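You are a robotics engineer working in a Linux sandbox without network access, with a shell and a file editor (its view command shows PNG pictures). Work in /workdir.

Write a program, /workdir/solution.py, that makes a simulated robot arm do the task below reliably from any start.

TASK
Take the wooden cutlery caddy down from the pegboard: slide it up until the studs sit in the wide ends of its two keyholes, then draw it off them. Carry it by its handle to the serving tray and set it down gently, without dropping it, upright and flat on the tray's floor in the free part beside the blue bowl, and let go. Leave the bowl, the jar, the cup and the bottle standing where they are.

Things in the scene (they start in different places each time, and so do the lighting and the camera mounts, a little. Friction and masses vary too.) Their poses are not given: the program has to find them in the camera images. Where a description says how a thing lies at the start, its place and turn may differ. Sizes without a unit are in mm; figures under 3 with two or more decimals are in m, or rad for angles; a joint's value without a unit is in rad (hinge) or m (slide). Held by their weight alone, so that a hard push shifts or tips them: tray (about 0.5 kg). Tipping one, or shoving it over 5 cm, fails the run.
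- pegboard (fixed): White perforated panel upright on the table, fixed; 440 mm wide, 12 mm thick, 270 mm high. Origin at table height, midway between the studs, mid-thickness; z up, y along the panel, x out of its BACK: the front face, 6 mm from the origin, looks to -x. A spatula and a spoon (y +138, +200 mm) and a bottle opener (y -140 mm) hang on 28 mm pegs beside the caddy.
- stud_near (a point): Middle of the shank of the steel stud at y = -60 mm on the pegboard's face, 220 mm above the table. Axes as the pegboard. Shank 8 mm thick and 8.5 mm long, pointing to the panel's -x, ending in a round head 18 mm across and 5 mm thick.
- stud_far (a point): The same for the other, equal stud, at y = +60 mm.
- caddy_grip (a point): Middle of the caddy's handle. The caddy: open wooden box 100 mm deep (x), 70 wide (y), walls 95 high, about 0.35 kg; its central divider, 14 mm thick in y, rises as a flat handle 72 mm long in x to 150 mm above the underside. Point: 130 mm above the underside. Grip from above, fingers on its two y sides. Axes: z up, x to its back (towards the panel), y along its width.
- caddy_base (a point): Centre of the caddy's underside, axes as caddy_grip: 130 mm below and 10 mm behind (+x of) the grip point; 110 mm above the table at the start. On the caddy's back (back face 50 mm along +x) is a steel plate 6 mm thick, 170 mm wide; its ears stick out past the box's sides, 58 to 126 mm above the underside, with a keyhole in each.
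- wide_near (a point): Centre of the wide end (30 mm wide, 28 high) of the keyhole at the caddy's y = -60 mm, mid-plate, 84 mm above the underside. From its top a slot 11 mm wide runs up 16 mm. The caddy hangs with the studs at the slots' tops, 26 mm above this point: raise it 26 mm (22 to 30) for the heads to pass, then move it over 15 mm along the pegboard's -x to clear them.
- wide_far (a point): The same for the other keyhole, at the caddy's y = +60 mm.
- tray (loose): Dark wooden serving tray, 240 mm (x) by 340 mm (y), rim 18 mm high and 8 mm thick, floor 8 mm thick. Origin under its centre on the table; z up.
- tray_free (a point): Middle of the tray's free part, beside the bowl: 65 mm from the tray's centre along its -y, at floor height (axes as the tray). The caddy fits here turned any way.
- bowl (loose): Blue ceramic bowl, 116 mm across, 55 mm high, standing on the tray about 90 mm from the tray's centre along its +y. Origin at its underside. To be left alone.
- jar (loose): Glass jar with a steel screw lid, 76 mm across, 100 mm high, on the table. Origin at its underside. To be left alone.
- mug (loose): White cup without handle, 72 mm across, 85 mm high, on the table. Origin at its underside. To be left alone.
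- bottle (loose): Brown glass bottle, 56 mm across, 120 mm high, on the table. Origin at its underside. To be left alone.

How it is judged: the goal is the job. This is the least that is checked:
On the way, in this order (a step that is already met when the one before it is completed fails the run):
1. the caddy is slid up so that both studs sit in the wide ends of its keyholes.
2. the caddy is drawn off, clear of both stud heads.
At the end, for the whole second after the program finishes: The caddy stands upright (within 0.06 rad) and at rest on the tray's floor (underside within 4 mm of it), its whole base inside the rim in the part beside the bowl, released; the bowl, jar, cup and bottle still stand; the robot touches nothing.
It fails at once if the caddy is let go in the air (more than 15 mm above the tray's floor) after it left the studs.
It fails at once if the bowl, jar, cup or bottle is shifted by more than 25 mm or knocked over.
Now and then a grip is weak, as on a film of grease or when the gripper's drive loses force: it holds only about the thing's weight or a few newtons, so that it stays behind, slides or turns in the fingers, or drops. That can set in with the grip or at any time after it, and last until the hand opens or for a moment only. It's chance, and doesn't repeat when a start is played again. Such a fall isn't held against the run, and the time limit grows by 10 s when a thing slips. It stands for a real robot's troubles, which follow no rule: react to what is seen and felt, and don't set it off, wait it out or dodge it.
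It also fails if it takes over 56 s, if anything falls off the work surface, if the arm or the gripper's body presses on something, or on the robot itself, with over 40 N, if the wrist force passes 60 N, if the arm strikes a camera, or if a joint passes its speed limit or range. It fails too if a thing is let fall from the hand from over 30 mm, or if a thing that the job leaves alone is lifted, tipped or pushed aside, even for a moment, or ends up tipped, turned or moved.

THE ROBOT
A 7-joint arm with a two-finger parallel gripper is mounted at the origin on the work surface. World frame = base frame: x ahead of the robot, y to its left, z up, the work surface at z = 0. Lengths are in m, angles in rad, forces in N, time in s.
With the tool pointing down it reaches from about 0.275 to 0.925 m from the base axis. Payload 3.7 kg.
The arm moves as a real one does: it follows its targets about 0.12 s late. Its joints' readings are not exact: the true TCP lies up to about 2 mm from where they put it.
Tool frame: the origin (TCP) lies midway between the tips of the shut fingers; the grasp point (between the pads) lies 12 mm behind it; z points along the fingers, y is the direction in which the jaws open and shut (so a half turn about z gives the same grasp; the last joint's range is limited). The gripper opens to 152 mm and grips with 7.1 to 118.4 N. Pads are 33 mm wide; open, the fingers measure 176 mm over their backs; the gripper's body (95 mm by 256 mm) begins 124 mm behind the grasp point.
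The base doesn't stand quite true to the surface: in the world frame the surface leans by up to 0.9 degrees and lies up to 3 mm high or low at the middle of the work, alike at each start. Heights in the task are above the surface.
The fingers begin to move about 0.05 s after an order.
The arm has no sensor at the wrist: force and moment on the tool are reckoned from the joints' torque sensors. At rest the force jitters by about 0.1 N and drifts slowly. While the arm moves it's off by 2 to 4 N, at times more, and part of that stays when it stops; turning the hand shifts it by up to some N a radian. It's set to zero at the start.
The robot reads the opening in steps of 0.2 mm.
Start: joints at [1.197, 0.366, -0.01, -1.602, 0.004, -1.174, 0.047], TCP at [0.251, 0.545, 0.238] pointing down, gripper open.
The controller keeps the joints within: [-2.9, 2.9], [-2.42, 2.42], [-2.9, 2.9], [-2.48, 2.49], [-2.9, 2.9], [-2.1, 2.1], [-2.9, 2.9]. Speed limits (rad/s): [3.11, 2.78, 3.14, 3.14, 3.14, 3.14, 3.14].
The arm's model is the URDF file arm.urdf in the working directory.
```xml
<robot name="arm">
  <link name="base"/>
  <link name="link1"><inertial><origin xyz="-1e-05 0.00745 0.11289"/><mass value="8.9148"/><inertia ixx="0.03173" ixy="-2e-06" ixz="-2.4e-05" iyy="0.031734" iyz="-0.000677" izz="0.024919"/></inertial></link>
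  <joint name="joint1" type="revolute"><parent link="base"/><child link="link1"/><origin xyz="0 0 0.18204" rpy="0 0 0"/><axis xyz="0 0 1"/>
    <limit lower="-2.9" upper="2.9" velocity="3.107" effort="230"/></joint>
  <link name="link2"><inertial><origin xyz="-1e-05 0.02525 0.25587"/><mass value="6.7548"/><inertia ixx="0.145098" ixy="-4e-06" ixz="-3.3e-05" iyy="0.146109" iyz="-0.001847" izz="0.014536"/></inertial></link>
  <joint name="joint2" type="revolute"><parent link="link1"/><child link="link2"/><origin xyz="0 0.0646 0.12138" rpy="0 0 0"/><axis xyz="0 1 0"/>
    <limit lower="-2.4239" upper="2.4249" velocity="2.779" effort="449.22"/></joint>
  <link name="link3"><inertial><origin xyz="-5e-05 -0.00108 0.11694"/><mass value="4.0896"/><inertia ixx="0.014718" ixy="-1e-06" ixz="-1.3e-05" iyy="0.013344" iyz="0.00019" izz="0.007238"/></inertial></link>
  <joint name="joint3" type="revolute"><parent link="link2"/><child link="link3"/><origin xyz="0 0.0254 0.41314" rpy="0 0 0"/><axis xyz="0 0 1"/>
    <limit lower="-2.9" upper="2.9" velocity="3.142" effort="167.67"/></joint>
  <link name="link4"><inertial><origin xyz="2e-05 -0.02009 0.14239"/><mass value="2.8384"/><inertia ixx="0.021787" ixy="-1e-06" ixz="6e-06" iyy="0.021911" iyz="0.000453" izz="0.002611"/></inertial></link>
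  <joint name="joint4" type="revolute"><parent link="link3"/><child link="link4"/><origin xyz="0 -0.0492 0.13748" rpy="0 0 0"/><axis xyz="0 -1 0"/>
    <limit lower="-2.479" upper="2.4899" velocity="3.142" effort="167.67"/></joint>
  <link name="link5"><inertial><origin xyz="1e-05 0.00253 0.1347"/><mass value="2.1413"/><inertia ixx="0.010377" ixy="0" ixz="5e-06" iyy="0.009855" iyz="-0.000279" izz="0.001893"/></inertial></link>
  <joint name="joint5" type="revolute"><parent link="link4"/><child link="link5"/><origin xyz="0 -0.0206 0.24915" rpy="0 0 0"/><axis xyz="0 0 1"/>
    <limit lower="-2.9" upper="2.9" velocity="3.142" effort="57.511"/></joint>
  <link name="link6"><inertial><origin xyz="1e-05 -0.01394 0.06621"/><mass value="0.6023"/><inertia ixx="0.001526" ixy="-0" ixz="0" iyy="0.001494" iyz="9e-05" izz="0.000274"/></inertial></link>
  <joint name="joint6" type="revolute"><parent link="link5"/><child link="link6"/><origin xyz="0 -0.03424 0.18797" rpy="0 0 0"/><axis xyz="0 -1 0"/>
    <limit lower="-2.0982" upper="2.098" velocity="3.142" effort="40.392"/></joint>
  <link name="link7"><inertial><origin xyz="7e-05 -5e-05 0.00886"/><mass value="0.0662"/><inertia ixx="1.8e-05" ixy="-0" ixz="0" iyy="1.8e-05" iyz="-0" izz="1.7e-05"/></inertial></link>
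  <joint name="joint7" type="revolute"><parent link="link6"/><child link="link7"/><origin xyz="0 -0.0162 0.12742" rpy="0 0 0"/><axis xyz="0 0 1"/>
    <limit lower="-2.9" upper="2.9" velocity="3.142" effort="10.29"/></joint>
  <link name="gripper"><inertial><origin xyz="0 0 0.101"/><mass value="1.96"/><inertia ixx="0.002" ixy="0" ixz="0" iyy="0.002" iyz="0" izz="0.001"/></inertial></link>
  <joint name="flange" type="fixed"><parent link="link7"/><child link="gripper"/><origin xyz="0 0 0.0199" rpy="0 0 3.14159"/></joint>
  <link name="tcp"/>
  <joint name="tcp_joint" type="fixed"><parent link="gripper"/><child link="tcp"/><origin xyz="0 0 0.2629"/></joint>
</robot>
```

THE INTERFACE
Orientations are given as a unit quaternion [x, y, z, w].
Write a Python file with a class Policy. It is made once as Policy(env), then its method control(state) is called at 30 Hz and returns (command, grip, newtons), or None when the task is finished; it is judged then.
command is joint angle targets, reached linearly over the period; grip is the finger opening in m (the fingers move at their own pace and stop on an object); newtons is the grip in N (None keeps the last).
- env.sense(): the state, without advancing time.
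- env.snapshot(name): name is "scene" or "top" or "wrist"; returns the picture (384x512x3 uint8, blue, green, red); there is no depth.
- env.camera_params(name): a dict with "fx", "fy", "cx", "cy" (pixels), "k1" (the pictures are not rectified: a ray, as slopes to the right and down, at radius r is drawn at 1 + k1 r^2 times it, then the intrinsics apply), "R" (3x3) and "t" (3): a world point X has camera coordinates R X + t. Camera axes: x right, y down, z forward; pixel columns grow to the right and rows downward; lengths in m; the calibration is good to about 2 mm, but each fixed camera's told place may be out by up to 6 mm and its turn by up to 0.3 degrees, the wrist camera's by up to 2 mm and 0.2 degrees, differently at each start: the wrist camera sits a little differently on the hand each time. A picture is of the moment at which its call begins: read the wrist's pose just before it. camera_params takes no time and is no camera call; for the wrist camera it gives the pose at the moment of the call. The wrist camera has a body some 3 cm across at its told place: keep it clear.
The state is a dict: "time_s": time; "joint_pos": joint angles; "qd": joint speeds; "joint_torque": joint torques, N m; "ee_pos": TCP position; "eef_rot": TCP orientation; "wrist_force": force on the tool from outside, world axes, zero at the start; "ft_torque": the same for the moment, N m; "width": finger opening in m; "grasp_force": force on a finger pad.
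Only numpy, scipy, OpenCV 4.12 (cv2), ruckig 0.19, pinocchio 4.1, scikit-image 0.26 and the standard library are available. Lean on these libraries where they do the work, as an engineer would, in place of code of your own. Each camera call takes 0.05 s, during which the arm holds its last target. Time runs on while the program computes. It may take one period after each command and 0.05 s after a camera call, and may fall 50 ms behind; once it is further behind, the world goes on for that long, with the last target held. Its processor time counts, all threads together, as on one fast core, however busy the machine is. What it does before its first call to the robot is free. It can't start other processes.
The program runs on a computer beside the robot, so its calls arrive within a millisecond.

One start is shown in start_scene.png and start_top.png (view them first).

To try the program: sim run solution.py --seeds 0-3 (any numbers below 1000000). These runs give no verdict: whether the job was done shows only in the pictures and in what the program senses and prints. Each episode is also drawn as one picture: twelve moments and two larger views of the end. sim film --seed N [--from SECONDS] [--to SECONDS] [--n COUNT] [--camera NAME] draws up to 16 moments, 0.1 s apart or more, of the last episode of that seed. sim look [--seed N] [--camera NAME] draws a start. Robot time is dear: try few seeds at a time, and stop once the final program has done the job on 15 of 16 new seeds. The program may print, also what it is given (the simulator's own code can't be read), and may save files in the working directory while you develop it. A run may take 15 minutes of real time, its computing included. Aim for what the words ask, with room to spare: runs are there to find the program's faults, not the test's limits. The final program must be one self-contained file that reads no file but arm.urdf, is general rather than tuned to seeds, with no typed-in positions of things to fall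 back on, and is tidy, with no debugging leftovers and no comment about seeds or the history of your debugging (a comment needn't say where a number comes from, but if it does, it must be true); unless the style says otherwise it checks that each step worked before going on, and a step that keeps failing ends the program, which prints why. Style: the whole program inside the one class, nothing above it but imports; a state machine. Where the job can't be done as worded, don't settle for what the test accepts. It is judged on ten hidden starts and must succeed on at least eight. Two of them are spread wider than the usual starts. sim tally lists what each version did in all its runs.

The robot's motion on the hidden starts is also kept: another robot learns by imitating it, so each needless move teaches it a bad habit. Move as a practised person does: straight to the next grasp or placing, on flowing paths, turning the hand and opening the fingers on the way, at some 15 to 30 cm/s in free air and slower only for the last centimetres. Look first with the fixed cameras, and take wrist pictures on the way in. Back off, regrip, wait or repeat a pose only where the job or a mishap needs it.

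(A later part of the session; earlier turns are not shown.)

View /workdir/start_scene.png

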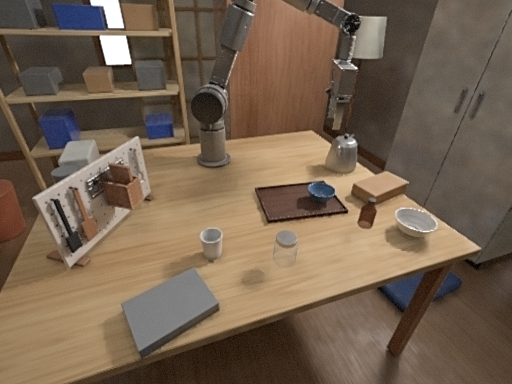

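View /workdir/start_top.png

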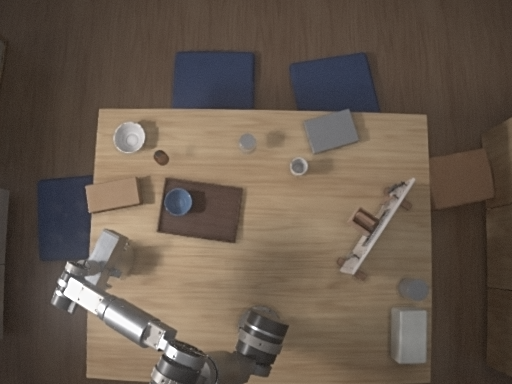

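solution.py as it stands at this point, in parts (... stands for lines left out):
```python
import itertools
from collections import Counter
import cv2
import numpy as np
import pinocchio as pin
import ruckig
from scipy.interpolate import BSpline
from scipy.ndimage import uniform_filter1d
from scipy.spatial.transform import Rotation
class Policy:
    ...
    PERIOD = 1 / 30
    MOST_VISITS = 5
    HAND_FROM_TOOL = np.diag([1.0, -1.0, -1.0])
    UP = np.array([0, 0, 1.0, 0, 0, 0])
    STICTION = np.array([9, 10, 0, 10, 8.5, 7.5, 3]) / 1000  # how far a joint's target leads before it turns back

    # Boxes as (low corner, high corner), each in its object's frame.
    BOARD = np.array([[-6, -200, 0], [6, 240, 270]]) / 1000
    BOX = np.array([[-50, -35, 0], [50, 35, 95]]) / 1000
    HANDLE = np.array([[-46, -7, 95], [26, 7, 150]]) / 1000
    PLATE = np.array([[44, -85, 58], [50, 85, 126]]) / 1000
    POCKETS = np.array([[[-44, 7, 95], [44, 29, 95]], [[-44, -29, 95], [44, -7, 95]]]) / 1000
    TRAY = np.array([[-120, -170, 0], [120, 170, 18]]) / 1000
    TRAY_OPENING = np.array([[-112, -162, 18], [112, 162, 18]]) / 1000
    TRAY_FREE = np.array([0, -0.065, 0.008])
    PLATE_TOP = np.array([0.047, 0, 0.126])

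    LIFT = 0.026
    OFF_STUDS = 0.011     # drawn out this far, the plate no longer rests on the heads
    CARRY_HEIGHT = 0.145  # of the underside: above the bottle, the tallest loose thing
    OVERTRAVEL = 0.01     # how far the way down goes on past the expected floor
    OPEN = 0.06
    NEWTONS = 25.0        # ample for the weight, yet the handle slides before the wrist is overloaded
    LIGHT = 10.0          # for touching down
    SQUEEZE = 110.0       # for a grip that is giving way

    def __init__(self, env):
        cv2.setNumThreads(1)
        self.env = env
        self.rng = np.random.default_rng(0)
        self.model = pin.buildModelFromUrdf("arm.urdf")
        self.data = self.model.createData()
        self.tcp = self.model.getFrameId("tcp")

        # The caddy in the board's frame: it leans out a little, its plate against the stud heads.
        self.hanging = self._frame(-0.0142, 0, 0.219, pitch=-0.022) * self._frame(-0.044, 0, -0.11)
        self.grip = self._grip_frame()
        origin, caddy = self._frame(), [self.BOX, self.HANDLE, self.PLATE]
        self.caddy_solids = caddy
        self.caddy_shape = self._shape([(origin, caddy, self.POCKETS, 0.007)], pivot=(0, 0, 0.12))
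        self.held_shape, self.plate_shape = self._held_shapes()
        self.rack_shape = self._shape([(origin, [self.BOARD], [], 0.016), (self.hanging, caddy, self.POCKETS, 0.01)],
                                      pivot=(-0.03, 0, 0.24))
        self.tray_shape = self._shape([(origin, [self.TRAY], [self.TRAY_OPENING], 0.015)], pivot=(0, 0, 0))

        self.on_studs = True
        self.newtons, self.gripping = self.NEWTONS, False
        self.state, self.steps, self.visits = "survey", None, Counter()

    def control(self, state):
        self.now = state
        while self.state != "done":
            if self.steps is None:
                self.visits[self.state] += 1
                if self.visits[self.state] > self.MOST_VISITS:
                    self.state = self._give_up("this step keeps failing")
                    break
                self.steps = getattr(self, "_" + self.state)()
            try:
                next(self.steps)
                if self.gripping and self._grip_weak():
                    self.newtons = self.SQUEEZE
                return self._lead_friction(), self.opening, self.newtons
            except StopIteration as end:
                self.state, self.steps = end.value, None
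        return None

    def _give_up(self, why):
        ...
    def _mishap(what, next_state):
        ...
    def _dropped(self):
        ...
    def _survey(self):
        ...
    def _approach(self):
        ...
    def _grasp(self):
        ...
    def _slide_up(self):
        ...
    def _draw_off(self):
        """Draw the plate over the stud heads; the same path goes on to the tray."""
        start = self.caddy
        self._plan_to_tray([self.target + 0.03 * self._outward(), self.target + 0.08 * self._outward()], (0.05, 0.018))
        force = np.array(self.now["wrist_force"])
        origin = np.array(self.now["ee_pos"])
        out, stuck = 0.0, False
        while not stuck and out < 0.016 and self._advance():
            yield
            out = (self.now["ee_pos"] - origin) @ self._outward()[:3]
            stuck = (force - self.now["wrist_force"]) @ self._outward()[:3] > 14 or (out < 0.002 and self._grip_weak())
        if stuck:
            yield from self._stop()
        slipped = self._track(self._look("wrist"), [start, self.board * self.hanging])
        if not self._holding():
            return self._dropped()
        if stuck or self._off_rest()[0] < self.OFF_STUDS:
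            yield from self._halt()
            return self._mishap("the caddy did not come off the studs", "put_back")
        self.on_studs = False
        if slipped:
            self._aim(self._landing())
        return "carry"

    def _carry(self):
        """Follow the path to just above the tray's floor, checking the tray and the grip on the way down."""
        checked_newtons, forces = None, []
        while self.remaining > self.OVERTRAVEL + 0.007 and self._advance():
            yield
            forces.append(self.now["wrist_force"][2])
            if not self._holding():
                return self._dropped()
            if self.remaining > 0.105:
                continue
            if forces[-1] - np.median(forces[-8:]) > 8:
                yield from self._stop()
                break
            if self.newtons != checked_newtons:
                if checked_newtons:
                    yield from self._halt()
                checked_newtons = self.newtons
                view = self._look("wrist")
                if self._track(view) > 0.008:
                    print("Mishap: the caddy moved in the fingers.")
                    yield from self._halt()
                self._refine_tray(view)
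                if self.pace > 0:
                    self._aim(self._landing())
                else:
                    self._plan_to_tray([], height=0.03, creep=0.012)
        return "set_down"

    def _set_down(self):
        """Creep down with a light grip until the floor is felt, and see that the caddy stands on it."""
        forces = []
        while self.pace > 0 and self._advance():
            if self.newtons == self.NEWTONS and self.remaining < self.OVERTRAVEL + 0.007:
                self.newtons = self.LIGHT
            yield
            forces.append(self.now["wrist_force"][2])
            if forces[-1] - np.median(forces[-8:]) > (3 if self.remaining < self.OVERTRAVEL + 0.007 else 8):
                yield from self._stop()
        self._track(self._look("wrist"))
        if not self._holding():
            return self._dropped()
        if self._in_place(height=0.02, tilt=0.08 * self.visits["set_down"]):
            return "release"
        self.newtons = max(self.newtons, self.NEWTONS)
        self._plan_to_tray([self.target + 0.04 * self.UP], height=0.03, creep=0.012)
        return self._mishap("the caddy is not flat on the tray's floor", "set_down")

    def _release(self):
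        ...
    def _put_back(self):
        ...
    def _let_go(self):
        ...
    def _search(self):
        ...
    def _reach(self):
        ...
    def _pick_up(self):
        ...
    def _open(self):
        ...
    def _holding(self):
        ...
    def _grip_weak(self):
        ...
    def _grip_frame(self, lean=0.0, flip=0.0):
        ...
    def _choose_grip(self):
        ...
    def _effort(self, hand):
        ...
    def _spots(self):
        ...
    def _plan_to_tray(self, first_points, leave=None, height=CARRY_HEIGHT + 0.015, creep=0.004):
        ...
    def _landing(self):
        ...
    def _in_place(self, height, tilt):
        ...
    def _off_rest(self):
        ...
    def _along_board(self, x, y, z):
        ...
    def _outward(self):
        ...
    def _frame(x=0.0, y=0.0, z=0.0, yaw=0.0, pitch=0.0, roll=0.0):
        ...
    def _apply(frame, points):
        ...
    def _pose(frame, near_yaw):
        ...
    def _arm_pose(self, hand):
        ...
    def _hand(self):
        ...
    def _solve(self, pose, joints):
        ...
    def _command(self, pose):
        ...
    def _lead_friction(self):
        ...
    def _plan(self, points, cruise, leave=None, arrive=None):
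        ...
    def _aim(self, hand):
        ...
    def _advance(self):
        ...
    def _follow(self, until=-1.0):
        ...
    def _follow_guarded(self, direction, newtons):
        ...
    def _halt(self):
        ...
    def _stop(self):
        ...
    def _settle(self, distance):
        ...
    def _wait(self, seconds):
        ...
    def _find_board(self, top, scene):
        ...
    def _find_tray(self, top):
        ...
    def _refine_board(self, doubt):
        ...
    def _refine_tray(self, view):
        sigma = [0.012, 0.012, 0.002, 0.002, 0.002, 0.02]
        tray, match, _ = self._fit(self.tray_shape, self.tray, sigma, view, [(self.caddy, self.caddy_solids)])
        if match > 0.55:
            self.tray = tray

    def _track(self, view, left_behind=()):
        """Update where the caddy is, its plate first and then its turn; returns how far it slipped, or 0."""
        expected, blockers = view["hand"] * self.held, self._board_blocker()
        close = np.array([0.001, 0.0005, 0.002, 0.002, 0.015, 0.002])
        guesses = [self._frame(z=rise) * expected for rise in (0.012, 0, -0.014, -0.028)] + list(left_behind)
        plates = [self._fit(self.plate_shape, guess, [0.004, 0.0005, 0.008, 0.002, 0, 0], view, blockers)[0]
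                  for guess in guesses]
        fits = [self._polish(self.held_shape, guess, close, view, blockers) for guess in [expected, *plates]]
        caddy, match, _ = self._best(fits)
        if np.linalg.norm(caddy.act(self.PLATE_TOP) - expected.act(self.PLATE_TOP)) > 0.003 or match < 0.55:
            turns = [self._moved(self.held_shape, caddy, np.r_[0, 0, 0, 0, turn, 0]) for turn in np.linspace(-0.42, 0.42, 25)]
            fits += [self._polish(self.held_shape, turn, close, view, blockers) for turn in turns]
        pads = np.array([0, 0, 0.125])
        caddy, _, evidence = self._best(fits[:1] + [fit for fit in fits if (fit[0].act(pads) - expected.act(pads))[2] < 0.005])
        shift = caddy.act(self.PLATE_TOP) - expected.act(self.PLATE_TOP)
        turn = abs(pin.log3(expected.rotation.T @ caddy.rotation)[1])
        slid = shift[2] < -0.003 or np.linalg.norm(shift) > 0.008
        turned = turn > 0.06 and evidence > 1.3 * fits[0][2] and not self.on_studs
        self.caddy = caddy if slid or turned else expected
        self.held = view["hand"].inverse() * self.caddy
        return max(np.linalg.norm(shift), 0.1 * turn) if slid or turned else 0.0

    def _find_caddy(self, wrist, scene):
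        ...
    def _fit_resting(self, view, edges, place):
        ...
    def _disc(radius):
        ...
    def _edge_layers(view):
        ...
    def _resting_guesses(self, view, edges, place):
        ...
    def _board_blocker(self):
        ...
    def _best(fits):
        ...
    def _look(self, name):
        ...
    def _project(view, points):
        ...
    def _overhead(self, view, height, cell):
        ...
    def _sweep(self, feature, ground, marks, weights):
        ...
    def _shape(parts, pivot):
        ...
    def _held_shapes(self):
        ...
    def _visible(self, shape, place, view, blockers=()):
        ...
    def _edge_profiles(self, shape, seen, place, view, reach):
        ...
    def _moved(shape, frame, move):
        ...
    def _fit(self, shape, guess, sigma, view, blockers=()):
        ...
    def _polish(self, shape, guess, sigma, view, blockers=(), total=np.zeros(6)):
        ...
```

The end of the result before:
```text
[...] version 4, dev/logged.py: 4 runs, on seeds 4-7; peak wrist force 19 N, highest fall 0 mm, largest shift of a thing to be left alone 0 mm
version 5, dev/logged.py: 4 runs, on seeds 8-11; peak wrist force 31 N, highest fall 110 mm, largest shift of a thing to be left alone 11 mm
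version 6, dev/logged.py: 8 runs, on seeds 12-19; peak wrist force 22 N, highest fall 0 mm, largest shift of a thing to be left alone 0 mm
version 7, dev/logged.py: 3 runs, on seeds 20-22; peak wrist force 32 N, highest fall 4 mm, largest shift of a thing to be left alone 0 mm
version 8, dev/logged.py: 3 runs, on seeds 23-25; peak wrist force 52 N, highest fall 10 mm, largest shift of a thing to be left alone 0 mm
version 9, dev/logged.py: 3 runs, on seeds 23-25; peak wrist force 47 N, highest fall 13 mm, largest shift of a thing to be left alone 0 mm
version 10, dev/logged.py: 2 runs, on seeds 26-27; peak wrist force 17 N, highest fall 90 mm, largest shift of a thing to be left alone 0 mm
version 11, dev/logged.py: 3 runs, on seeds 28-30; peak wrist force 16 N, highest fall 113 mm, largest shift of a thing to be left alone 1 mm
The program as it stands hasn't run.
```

```bash
cd /workdir && ls -t data | head -70 | tr '\n' ' '; cat dev/show.py | head -60; cat dev/inj.py; sed -n 650,662p solution.py
```

```text
f_536_211.pkl f_388_255.pkl f_513_170.pkl f_436_21.pkl f_470_55.pkl f_443_80.pkl f_548_-2.pkl f_585_195.pkl e_585_195.pkl e_537_-1.pkl e_443_80.pkl e_427_196.pkl e_416_81.pkl e_461_145.pkl d_547_260.pkl d_528_45.pkl d_513_49.pkl d_434_192.pkl d_422_111.pkl d_538_281.pkl d_449_226.pkl d_557_203.pkl c_418_82.pkl c_484_35.pkl c_558_49.pkl c_558_244.pkl b_420_251.pkl b_494_109.pkl b_448_206.pkl b_460_230.pkl a_562_178.pkl a_429_204.pkl a_569_152.pkl a_503_56.pkl ex2.pkl ex1.pkl ex0.pkl start15.pkl start14.pkl start13.pkl start12.pkl start11.pkl start10.pkl start9.pkl start8.pkl start7.pkl start6.pkl start5.pkl start4.pkl start3.pkl start2.pkl start1.pkl start0.pkl from off import *
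# show.py file [t0 t1]: fits drawn, log printed
def load(f): return pickle.load(open(f if f.startswith('/') else f'data/{f}.pkl','rb'))
def fits(d,box=(70,290,150,400),t0=0,t1=99,z=2):
    out=[]
    for i,st,name,g,r,m,e in d['fits']:
        p=d['pics'][i]
        if p[0]!='wrist' or not t0<=p[1]['time_s']<=t1: continue
        v=view(*p); im=draw(v,[(getattr(P,name),pin.SE3(r),[(pin.SE3(d['board']),[P.BOARD])] if name!='rack_shape' else [],(0,255,0))],box,z).copy()
        cv2.putText(im,f"{p[1]['time_s']:.2f} {st} {m:.2f}",(5,20),0,.6,(0,0,255),2); out.append(im)
    return out
def table(d,t0,t1,step=1):
    np.set_printoptions(precision=2,suppress=True,linewidth=220)
    for s,st,tg,r in d['log'][::step]:
        if t0<=s['time_s']<=t1:
            R=Rotation.from_quat(s['eef_rot']).as_matrix()@P.HAND_FROM_TOOL
            print(f"{s['time_s']:.2f} {st[:7]:7} p={(s['ee_pos']*1000).round(1)} lag={((tg[:3]-s['ee_pos'])@R*1000).round(1)} F={(s['wrist_force']@R).round(1)} M={(s['ft_torque']@R)} w={s['width']*1000:.1f} g={s['grasp_force']:.1f}")
import random as _r
_P = Policy
class Policy(_P):
    """dev only: opens the jaws a hair behind the program's back"""
    plan = None
    def fake(self, s):
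        if self.plan and self.plan.get('t') and s['time_s'] < self.plan['t'] + self.plan['dur'] + .3 and self.gripping:
            return dict(s, grasp_force=self.newtons)
        return s
    def inject(self, s, r):
        if self.plan is None:
            self.plan = dict(_r.SystemRandom().choice(PLANS)); self.plan['delay'] = _r.SystemRandom().uniform(*self.plan['delay']); print('PLAN', self.plan)
        p = self.plan
        if self.state == p['state'] and 't' not in p: p['t'] = s['time_s'] + p['delay']
        if 't' in p and s['time_s'] >= p['t'] and self.gripping and p.setdefault('n', round(p['dur']*30)) > 0:
            p['n'] -= 1
            return r[0], p['w'], r[2]
        return r

    @staticmethod
    def _disc(radius):
        """Level offsets on a 6 mm grid within a radius."""
        ticks = np.arange(-radius, radius, 0.006)
        return np.array([(x, y, 0) for x in ticks for y in ticks if np.hypot(x, y) < radius])

    @staticmethod
    def _edge_layers(view):
        """Edge strength for twelve edge directions, less its mean over them."""
        smooth = cv2.GaussianBlur(view["image"], (0, 0), 0.7)
        right, down = (cv2.Sobel(smooth, -1, *order, scale=1 / 8) for order in ((1, 0), (0, 1)))
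        xx, xy, yy = (np.einsum("ijk,ijk->ij", a, b) for a, b in ((right, right), (right, down), (down, down)))
```

```bash
cd /workdir && cat > dev/t8.py <<'E'
from show import *
import glob,matplotlib
E
python3 -c "import matplotlib" ; cat > dev/t8.py <<'E'
from show import *
import glob
rows=[]
for f in sorted(glob.glob('data/d_*.pkl')):
    d=load('/workdir/'+f)
    L=[(s['time_s'],s['wrist_force'][2],st,s['grasp_force'],s['width'],s['ee_pos'][2]) for s,st,tg,r in d['log'] if st in('draw_off','carry','set_down')]
    t=np.array([l[0] for l in L]);F=np.array([l[1] for l in L]);g=np.array([l[3] for l in L])
    im=np.full((140,1200,3),255,np.uint8)
    X=((t-t[0])*200).astype(int)
    cv2.polylines(im,[np.c_[X,(70-(F-np.median(F))*12).astype(int)]],False,(255,0,0))
    cv2.polylines(im,[np.c_[X,(120-(g-25)*10).astype(int)]],False,(0,0,255))
    for p in d['pics']:
        x=int((p[1]['time_s']-t[0])*200); cv2.line(im,(x,0),(x,10),(0,0,0))
    cv2.putText(im,f,(500,15),0,.5,(0,0,0)); im[-1]=0
    rows.append(im)
    hs=[(round(d['pics'][i][1]['time_s'],1),st) for i,st,name,g_,r,m,e in d['fits'] if name=='plate_shape']
    zs={}
    for i,st,name,g_,r,m,e in d['fits']:
        if name=='plate_shape':
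            s=d['pics'][i][1]; zs.setdefault((round(s['time_s'],1),st),[]).append(round((r[2,3]-s['ee_pos'][2])*1000))
    print(f,zs)
cv2.imwrite('pics/f.png',np.vstack(rows))
E
OMP_NUM_THREADS=1 PYTHONPATH=dev python3 dev/t8.py
```

View /workdir/pics/f.png

```text
Traceback (most recent call last):
  File "<string>", line 1, in <module>
    import matplotlib
ModuleNotFoundError: No module named 'matplotlib'
Traceback (most recent call last):
  File "/workdir/dev/t8.py", line 1, in <module>
    from show import *
  File "/workdir/dev/show.py", line 1, in <module>
    from off import *
  File "/workdir/dev/off.py", line 2, in <module>
    from solution import *
  File "/workdir/solution.py", line 4, in <module>
    import cv2
ModuleNotFoundError: No module named 'cv2'
```

```text
The path /workdir/pics/f.png does not exist. Please provide a valid path.
```

```bash
cd /workdir && echo $PYTHONPATH; OMP_NUM_THREADS=1 python3 dev/t8.py
```

View /workdir/pics/f.png

```text
data/d_422_111.pkl {}
data/d_434_192.pkl {}
data/d_449_226.pkl {}
data/d_513_49.pkl {}
data/d_528_45.pkl {}
data/d_538_281.pkl {}
data/d_547_260.pkl {}
data/d_557_203.pkl {}
```

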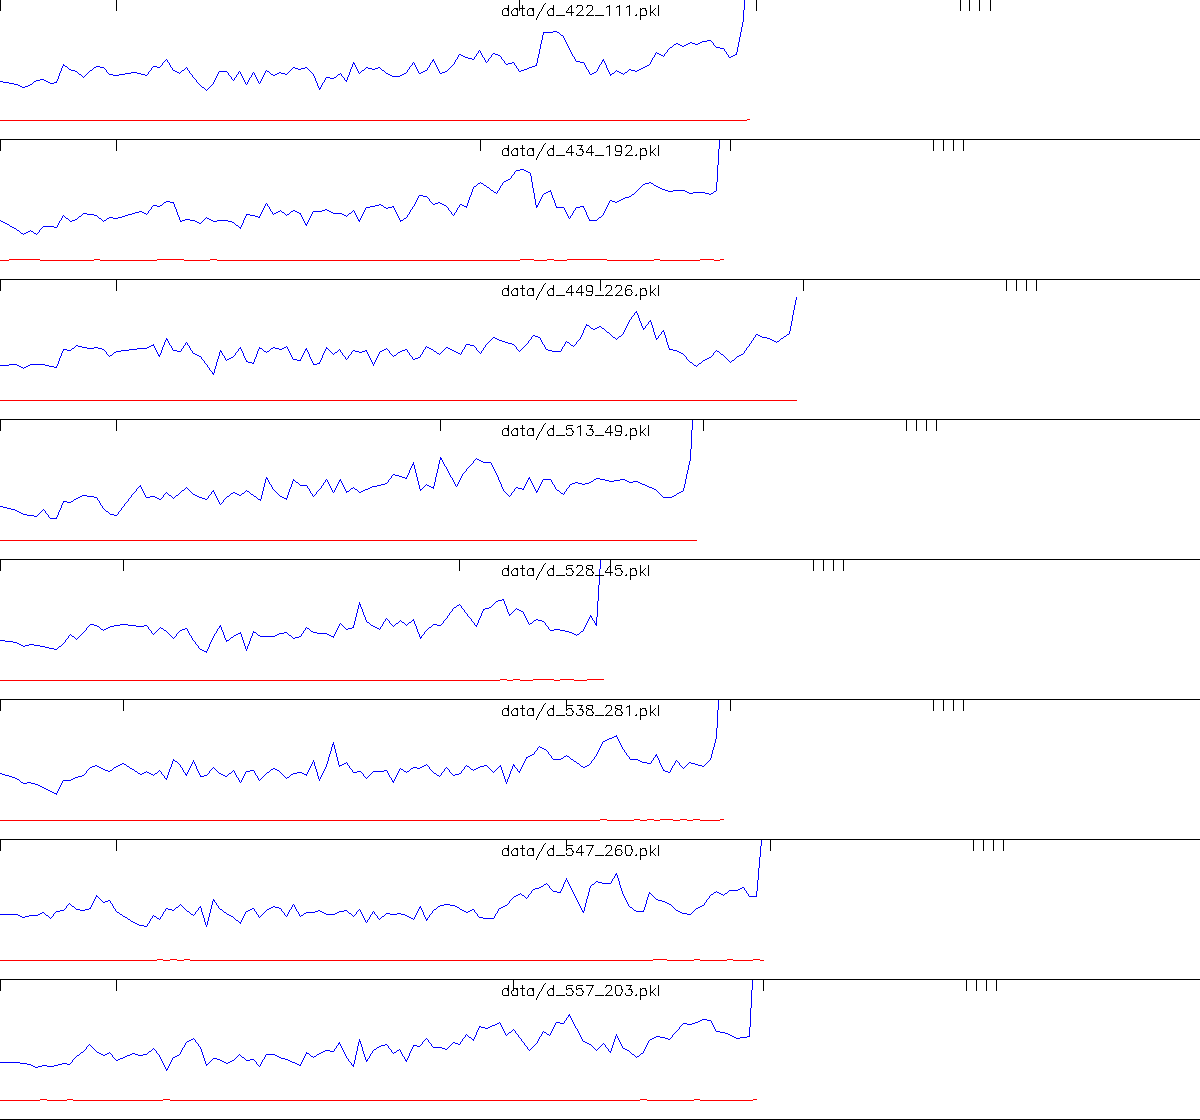

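```bash
cd /workdir && cat dev/off.py; cat > dev/t9.py <<'E'
from show import *
import glob
np.set_printoptions(precision=0,suppress=True,linewidth=200)
R=[]
for f in sorted(glob.glob('data/[a-f]_*.pkl')):
    d=load('/workdir/'+f); b=pin.SE3(d['board']); t=pin.SE3(d['tray'])
    yb=np.degrees(pin.rpy.matrixToRpy(b.rotation)[2]); yt=np.degrees(pin.rpy.matrixToRpy(t.rotation)[2])
    free=b.actInv(t.act(P.TRAY_FREE))
    R.append(np.r_[b.translation[:2]*1000,yb,t.translation[:2]*1000,yt,free[:2]*1000]); print(f,R[-1])
R=np.array(R); print(R.min(0),R.max(0))
E
OMP_NUM_THREADS=1 python3 dev/t9.py
```

View /workdir/start_top.png

```text
import sys,pickle,time,os; sys.path.insert(0,'/workdir'); os.chdir('/workdir')
from solution import *
np.set_printoptions(precision=1,suppress=True,linewidth=220)
class Env:
    def sense(s): return s.s
    def camera_params(s,n): return s.c
    def snapshot(s,n): return s.im
E_=Env(); P=Policy(E_)
def view(n,s,c,im):
    E_.s,E_.c,E_.im=s,c,im; return P._look(n)
def draw(view,items,box=None,z=3):
    im=cv2.resize(view['picture'],None,fx=z,fy=z,interpolation=cv2.INTER_CUBIC)
    for shape,pose,bl,col in items:
        p=shape['points'][P._visible(shape,pose,view,bl)]
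        for u in P._project(view,P._apply(pose,p)): cv2.circle(im,tuple(np.rint(((u+.5)*z-.5)*8).astype(int)),8,col,-1,cv2.LINE_AA,3)
    return im if box is None else im[box[0]*z:box[1]*z,box[2]*z:box[3]*z]
def vec(T): return np.r_[T.translation*1000,np.degrees(pin.rpy.matrixToRpy(T.rotation))[::-1]]
def grid(ims,n):
    ims=list(ims)
    while len(ims)%n: ims.append(ims[0]*0)
    return np.vstack([np.hstack(ims[i:i+n]) for i in range(0,len(ims),n)])
data/a_429_204.pkl [ 453. -467. -149.  429.  204.  -15. -283. -540.]
data/a_503_56.pkl [ 370. -395. -122.  504.   57.    1. -400.  -90.]
data/a_562_178.pkl [ 483. -353. -146.  563.  178.  -10. -315. -352.]
data/a_569_152.pkl [ 377. -412. -132.  570.  153.    0. -500. -194.]
data/b_420_251.pkl [ 430. -452. -141.  420.  251.   -8. -387. -508.]
data/b_448_206.pkl [ 471. -428. -138.  449.  206.   10. -370. -434.]
data/b_460_230.pkl [ 370. -325. -143.  460.  230.   -6. -364. -339.]
data/b_494_109.pkl [ 522. -351. -147.  495.  109.   -1. -194. -346.]
data/c_418_82.pkl [ 377. -330. -148.  419.   82.    0. -218. -274.]
data/c_484_35.pkl [ 416. -330. -127.  484.   35.  -15. -272. -141.]
data/c_558_244.pkl [ 457. -475. -145.  558.  245.   -5. -457. -480.]
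data/c_558_49.pkl [ 455. -347. -127.  559.   49.   -7. -323. -121.]
data/d_422_111.pkl [ 434. -445. -148.  423.  111.   10. -262. -417.]
data/d_434_192.pkl [ 426. -336. -139.  435.  193.    5. -315. -341.]
data/d_449_226.pkl [ 483. -421. -144.  450.  226.    0. -315. -490.]
data/d_513_49.pkl [ 443. -411. -139.  514.   49.    3. -316. -248.]
data/d_528_45.pkl [ 397. -440. -147.  529.   46.    7. -347. -276.]
data/d_538_281.pkl [ 530. -347. -142.  539.  282.    9. -365. -431.]
data/d_547_260.pkl [ 475. -362. -148.  547.  261.   -2. -358. -434.]
data/d_557_203.pkl [ 467. -374. -125.  557.  203.  -13. -467. -229.]
data/e_416_81.pkl [ 420. -388. -147.  417.   82.    5. -225. -337.]
data/e_427_196.pkl [ 508. -381. -134.  427.  197.   -7. -307. -421.]
data/e_443_80.pkl [ 422. -381. -135.  444.   80.   -3. -296. -266.]
data/e_461_145.pkl [ 519. -393. -130.  462.  145.  -13. -315. -361.]
data/e_537_-1.pkl [ 392. -449. -139.  538.   -2.   11. -373. -182.]
data/e_585_195.pkl [ 405. -305. -146.  586.  195.   -5. -389. -263.]
data/f_388_255.pkl [ 416. -491. -132.  389.  255.    4. -489. -475.]
data/f_436_21.pkl [ 519. -354. -129.  437.   22.   -5. -186. -264.]
data/f_443_80.pkl [ 422. -381. -135.  444.   80.   -3. -295. -266.]
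data/f_470_55.pkl [ 382. -353. -140.  471.   56.   -9. -282. -213.]
data/f_513_170.pkl [ 402. -361. -148.  513.  171.    9. -349. -334.]
data/f_536_211.pkl [ 456. -316. -141.  537.  211.    3. -354. -309.]
data/f_548_-2.pkl [ 391. -449. -139.  549.   -2.   12. -382. -174.]
data/f_585_195.pkl [ 405. -305. -146.  585.  195.   -5. -388. -263.]
[ 370. -491. -149.  389.   -2.  -15. -500. -540.] [ 530. -305. -122.  586.  282.   12. -186.  -90.]
```

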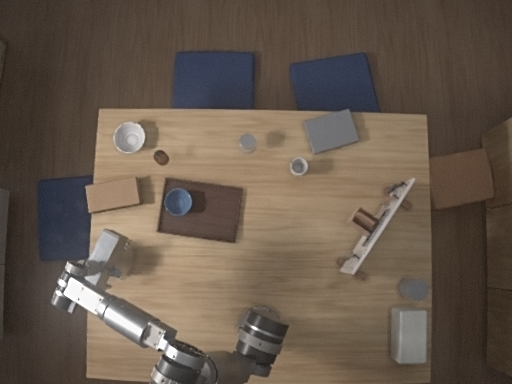

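```bash
cd /workdir && cat > dev/t10.py <<'E'
from off import *
rng=np.random.default_rng(1)
q0=np.array([1.197,0.366,-0.01,-1.602,0.004,-1.174,0.047])
def fk(q):
    pin.framesForwardKinematics(P.model,P.data,q); T=P.data.oMf[P.tcp]
    return dict(joint_pos=q,ee_pos=T.translation.copy(),eef_rot=Rotation.from_matrix(T.rotation).as_quat(),width=.014)
corners=np.array([c for s in P.caddy_solids for c in itertools.product(*s.T)])
res=[]
for k in range(400):
    u=rng.uniform(-1,1,6)*1.8
    P.board=P._frame(.45+.08*u[0],-.4+.09*u[1],-.006,np.radians(-135+15*u[2]))
    P.tray=P._frame(.49+.1*u[3],.14+.14*u[4],-.006,np.radians(15*u[5]))
    tc=P._apply(P.board.inverse()*P.tray,np.array(list(itertools.product(*P.TRAY.T))))
    if tc[:,0].max()>-.05 and (np.abs(tc[tc[:,0].argmax(),1]-.02)<.3): continue
    if np.hypot(*P.tray.translation[:2])<.33: continue
    P.joints=q0; P.now=fk(q0); P.target=P._arm_pose(P._hand())
    P._refine_board=lambda d:True; P.grip=P._grip_frame()
    marg,vmax,err,clear=9,0,0,9
    def step():
        global marg,vmax,err
        vmax=max(vmax,np.max(np.abs(P.joints-P.now['joint_pos'])*30/P.model.velocityLimit)); P.now=fk(P.joints)
        marg=min(marg,(P.model.upperPositionLimit-np.abs(P.joints)).min()); err=max(err,np.linalg.norm(P.now['ee_pos']-P.target[:3]))
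    for _ in P._approach(): step()
    P.held=P.grip.inverse()
    P._command(P.target+P.LIFT*P.UP); P.now=fk(P.joints)
    P._plan_to_tray([P.target+0.03*P._outward(),P.target+0.08*P._outward()],(0.05,0.018))
    eff=[P._effort(s*P.held.inverse()) for s in P._spots()]
    low=9;y0=P.target[3]
    while P._advance():
        step(); c=P._apply(P._hand()*P.held,corners); b=P._apply(P.board.inverse(),c)
        out=-P.board.actInv(P.now['ee_pos'])[0]
        near=(b[:,1]>-.21)&(b[:,1]<.25)
        if out>.064+.05 and near.any(): clear=min(clear,(-b[near,0]).min())
        t=P._apply(P.tray.inverse(),c[[0,2,4,6]]); off=(np.abs(t[:,0])>.13)|(np.abs(t[:,1])>.18)
        if off.any(): low=min(low,t[off,2].min())
    res.append([marg,vmax,err*1000,clear*1000,low*1000,P.way_round,np.degrees(P.target[3]-y0),min(eff),*u])
res=np.array(res); np.set_printoptions(precision=2); print(len(res)); print(res[:,:8].min(0)); print(res[:,:8].max(0))
for c in (0,3,4): print(res[np.argsort(res[:,c])[:4]])
print(res[np.argsort(-res[:,1])[:3]])
E
OMP_NUM_THREADS=1 python3 dev/t10.py
```

```text
360
[  0.08   0.15   0.    34.83 123.59   0.    -5.88   0.02]
[   0.77    0.33    0.   9000.    132.96    1.    213.73    0.38]
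[[   0.08    0.23    0.     62.55  132.96    0.      7.88    0.09    1.22    0.87    1.7    -1.77   -0.23   -0.78]
 [   0.08    0.23    0.     63.56  132.96    0.     19.81    0.2     1.15   -1.65    0.17   -1.7    -0.08   -1.51]
 [   0.1     0.23    0.     61.77  132.96    0.     19.62    0.07   -0.14    1.08    0.56   -1.65   -0.07   -1.13]
 [   0.11    0.23    0.   9000.    132.96    0.     43.53    0.11    1.06    0.7    -1.16   -1.7     0.2    -1.26]]
[[  0.45   0.21   0.    34.83 132.96   0.    44.79   0.05   0.26  -0.16  -1.77   0.07  -1.35  -1.78]
 [  0.42   0.21   0.    37.67 132.96   0.    48.     0.05   0.68   0.    -1.52  -0.04  -1.03  -1.32]
 [  0.14   0.24   0.    43.42 132.96   0.    45.5    0.06   0.75   1.71  -0.    -1.66  -0.02   0.03]
 [  0.23   0.23   0.    49.69 132.96   0.    86.02   0.11  -1.17  -1.54  -1.53  -1.55  -1.48   1.2 ]]
[[  0.42   0.19   0.    60.27 123.59   0.    64.54   0.15  -0.13  -1.46  -0.44  -1.31   1.49   0.87]
 [  0.7    0.17   0.    65.06 123.82   0.    43.86   0.12  -0.81  -1.61   0.44   0.46   1.8    0.36]
 [  0.41   0.24   0.    54.27 124.69   1.   213.73   0.38  -1.56  -1.61  -1.04  -1.3    1.74  -1.79]
 [  0.47   0.19   0.    64.44 124.8    0.    39.97   0.16  -0.59  -1.13   0.61  -1.19   1.71   0.27]]
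[[  0.76   0.33   0.    63.65 132.96   0.    51.63   0.03   0.67   1.32   1.29   1.35  -1.09   1.73]
 [  0.63   0.33   0.    63.53 132.96   0.    53.63   0.03  -0.61   1.58  -0.61   1.02  -1.16  -0.04]
 [  0.39   0.33   0.    66.04 132.96   0.    31.95   0.06  -1.27   1.7   -0.84   1.41   1.46  -1.71]]
```

```bash
cd /workdir && cp solution.py dev/v2.py && python3 - <<'E'
s=open('solution.py').read()
def rep(a,b):
    global s
    assert s.count(a)==1,(a,s.count(a)); s=s.replace(a,b)
rep('''    OPEN = 0.06
''','''    LAST_STRETCH = 0.017  # of the way down, in which the floor is expected
    OPEN = 0.06
''')
rep('''        origin, caddy = self._frame(), [self.BOX, self.HANDLE, self.PLATE]
        self.caddy_solids = caddy
''','''        origin, caddy = self._frame(), self.CADDY
''')
rep('''    POCKETS = np''','''    CADDY = [BOX, HANDLE, PLATE]
    POCKETS = np''')
s=s.replace('self.caddy_solids','self.CADDY')
rep('''        self.state, self.steps, self.visits = "survey", None, Counter()
''','''        self.state, self.steps = "survey", None
        self.visits, self.last_mishap = Counter(), None
''')
rep('''self._give_up("this step keeps failing")''','''self._give_up(f"it keeps failing; last time {self.last_mishap}")''')
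rep('''    @staticmethod
    def _mishap(what, next_state):
        print(f"Mishap: {what}.")
''','''    def _mishap(self, what, next_state):
        print(f"Mishap: {what}.")
        self.last_mishap = what
''')
rep("self.target + 0.08 * self._outward()], (0.05, 0.018))","self.target + 0.1 * self._outward()], (0.05, 0.018))")
rep('''        while self.remaining > self.OVERTRAVEL + 0.007 and self._advance():''','''        while self.remaining > self.LAST_STRETCH and self._advance():''')
rep('''                if self._track(view) > 0.008:
                    print("Mishap: the caddy moved in the fingers.")
                    yield from self._halt()
                self._refine_tray(view)
''','''                if self._track(view) > 0.008:
                    yield from self._halt()
                if not self._holding():
                    return self._dropped()
                self._refine_tray(view)
''')
rep('''                    self._plan_to_tray([], height=0.03, creep=0.012)
        return "set_down"''','''                    print("Mishap: the grip gave a little; coming down with more care.")
                    self._plan_to_tray([], height=0.03, creep=0.012)
        return "set_down"''')
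rep('''            if self.newtons == self.NEWTONS and self.remaining < self.OVERTRAVEL + 0.007:
                self.newtons = self.LIGHT
''','''            near_floor = self.remaining < self.LAST_STRETCH
            if near_floor and not self._grip_weak():
                self.newtons = self.LIGHT
''')
rep('''(3 if self.remaining < self.OVERTRAVEL + 0.007 else 8)''','''(3 if near_floor else 8)''')
open('solution.py','w').write(s)
E
sed -i 's/P.target+0.08\*P/P.target+0.1*P/; s/P.caddy_solids/P.CADDY/' dev/t10.py; OMP_NUM_THREADS=1 python3 dev/t10.py | head -3
awk 'length>120{print FILENAME": "FNR": "length}' solution.py; python3 -m pyflakes solution.py 2>&1 | head
```

```text
360
[  0.08   0.15   0.    26.62 124.4    0.    -5.88   0.02]
[   0.77    0.34    0.   9000.    132.96    1.    213.73    0.38]
solution.py: 370: 124
solution.py: 371: 126
solution.py: 381: 129
solution.py: 440: 127
solution.py: 448: 127
solution.py: 456: 125
solution.py: 461: 121
solution.py: 504: 126
solution.py: 617: 126
solution.py: 620: 127
solution.py: 638: 129
solution.py: 680: 122
solution.py: 693: 141
solution.py: 697: 123
solution.py: 771: 121
```

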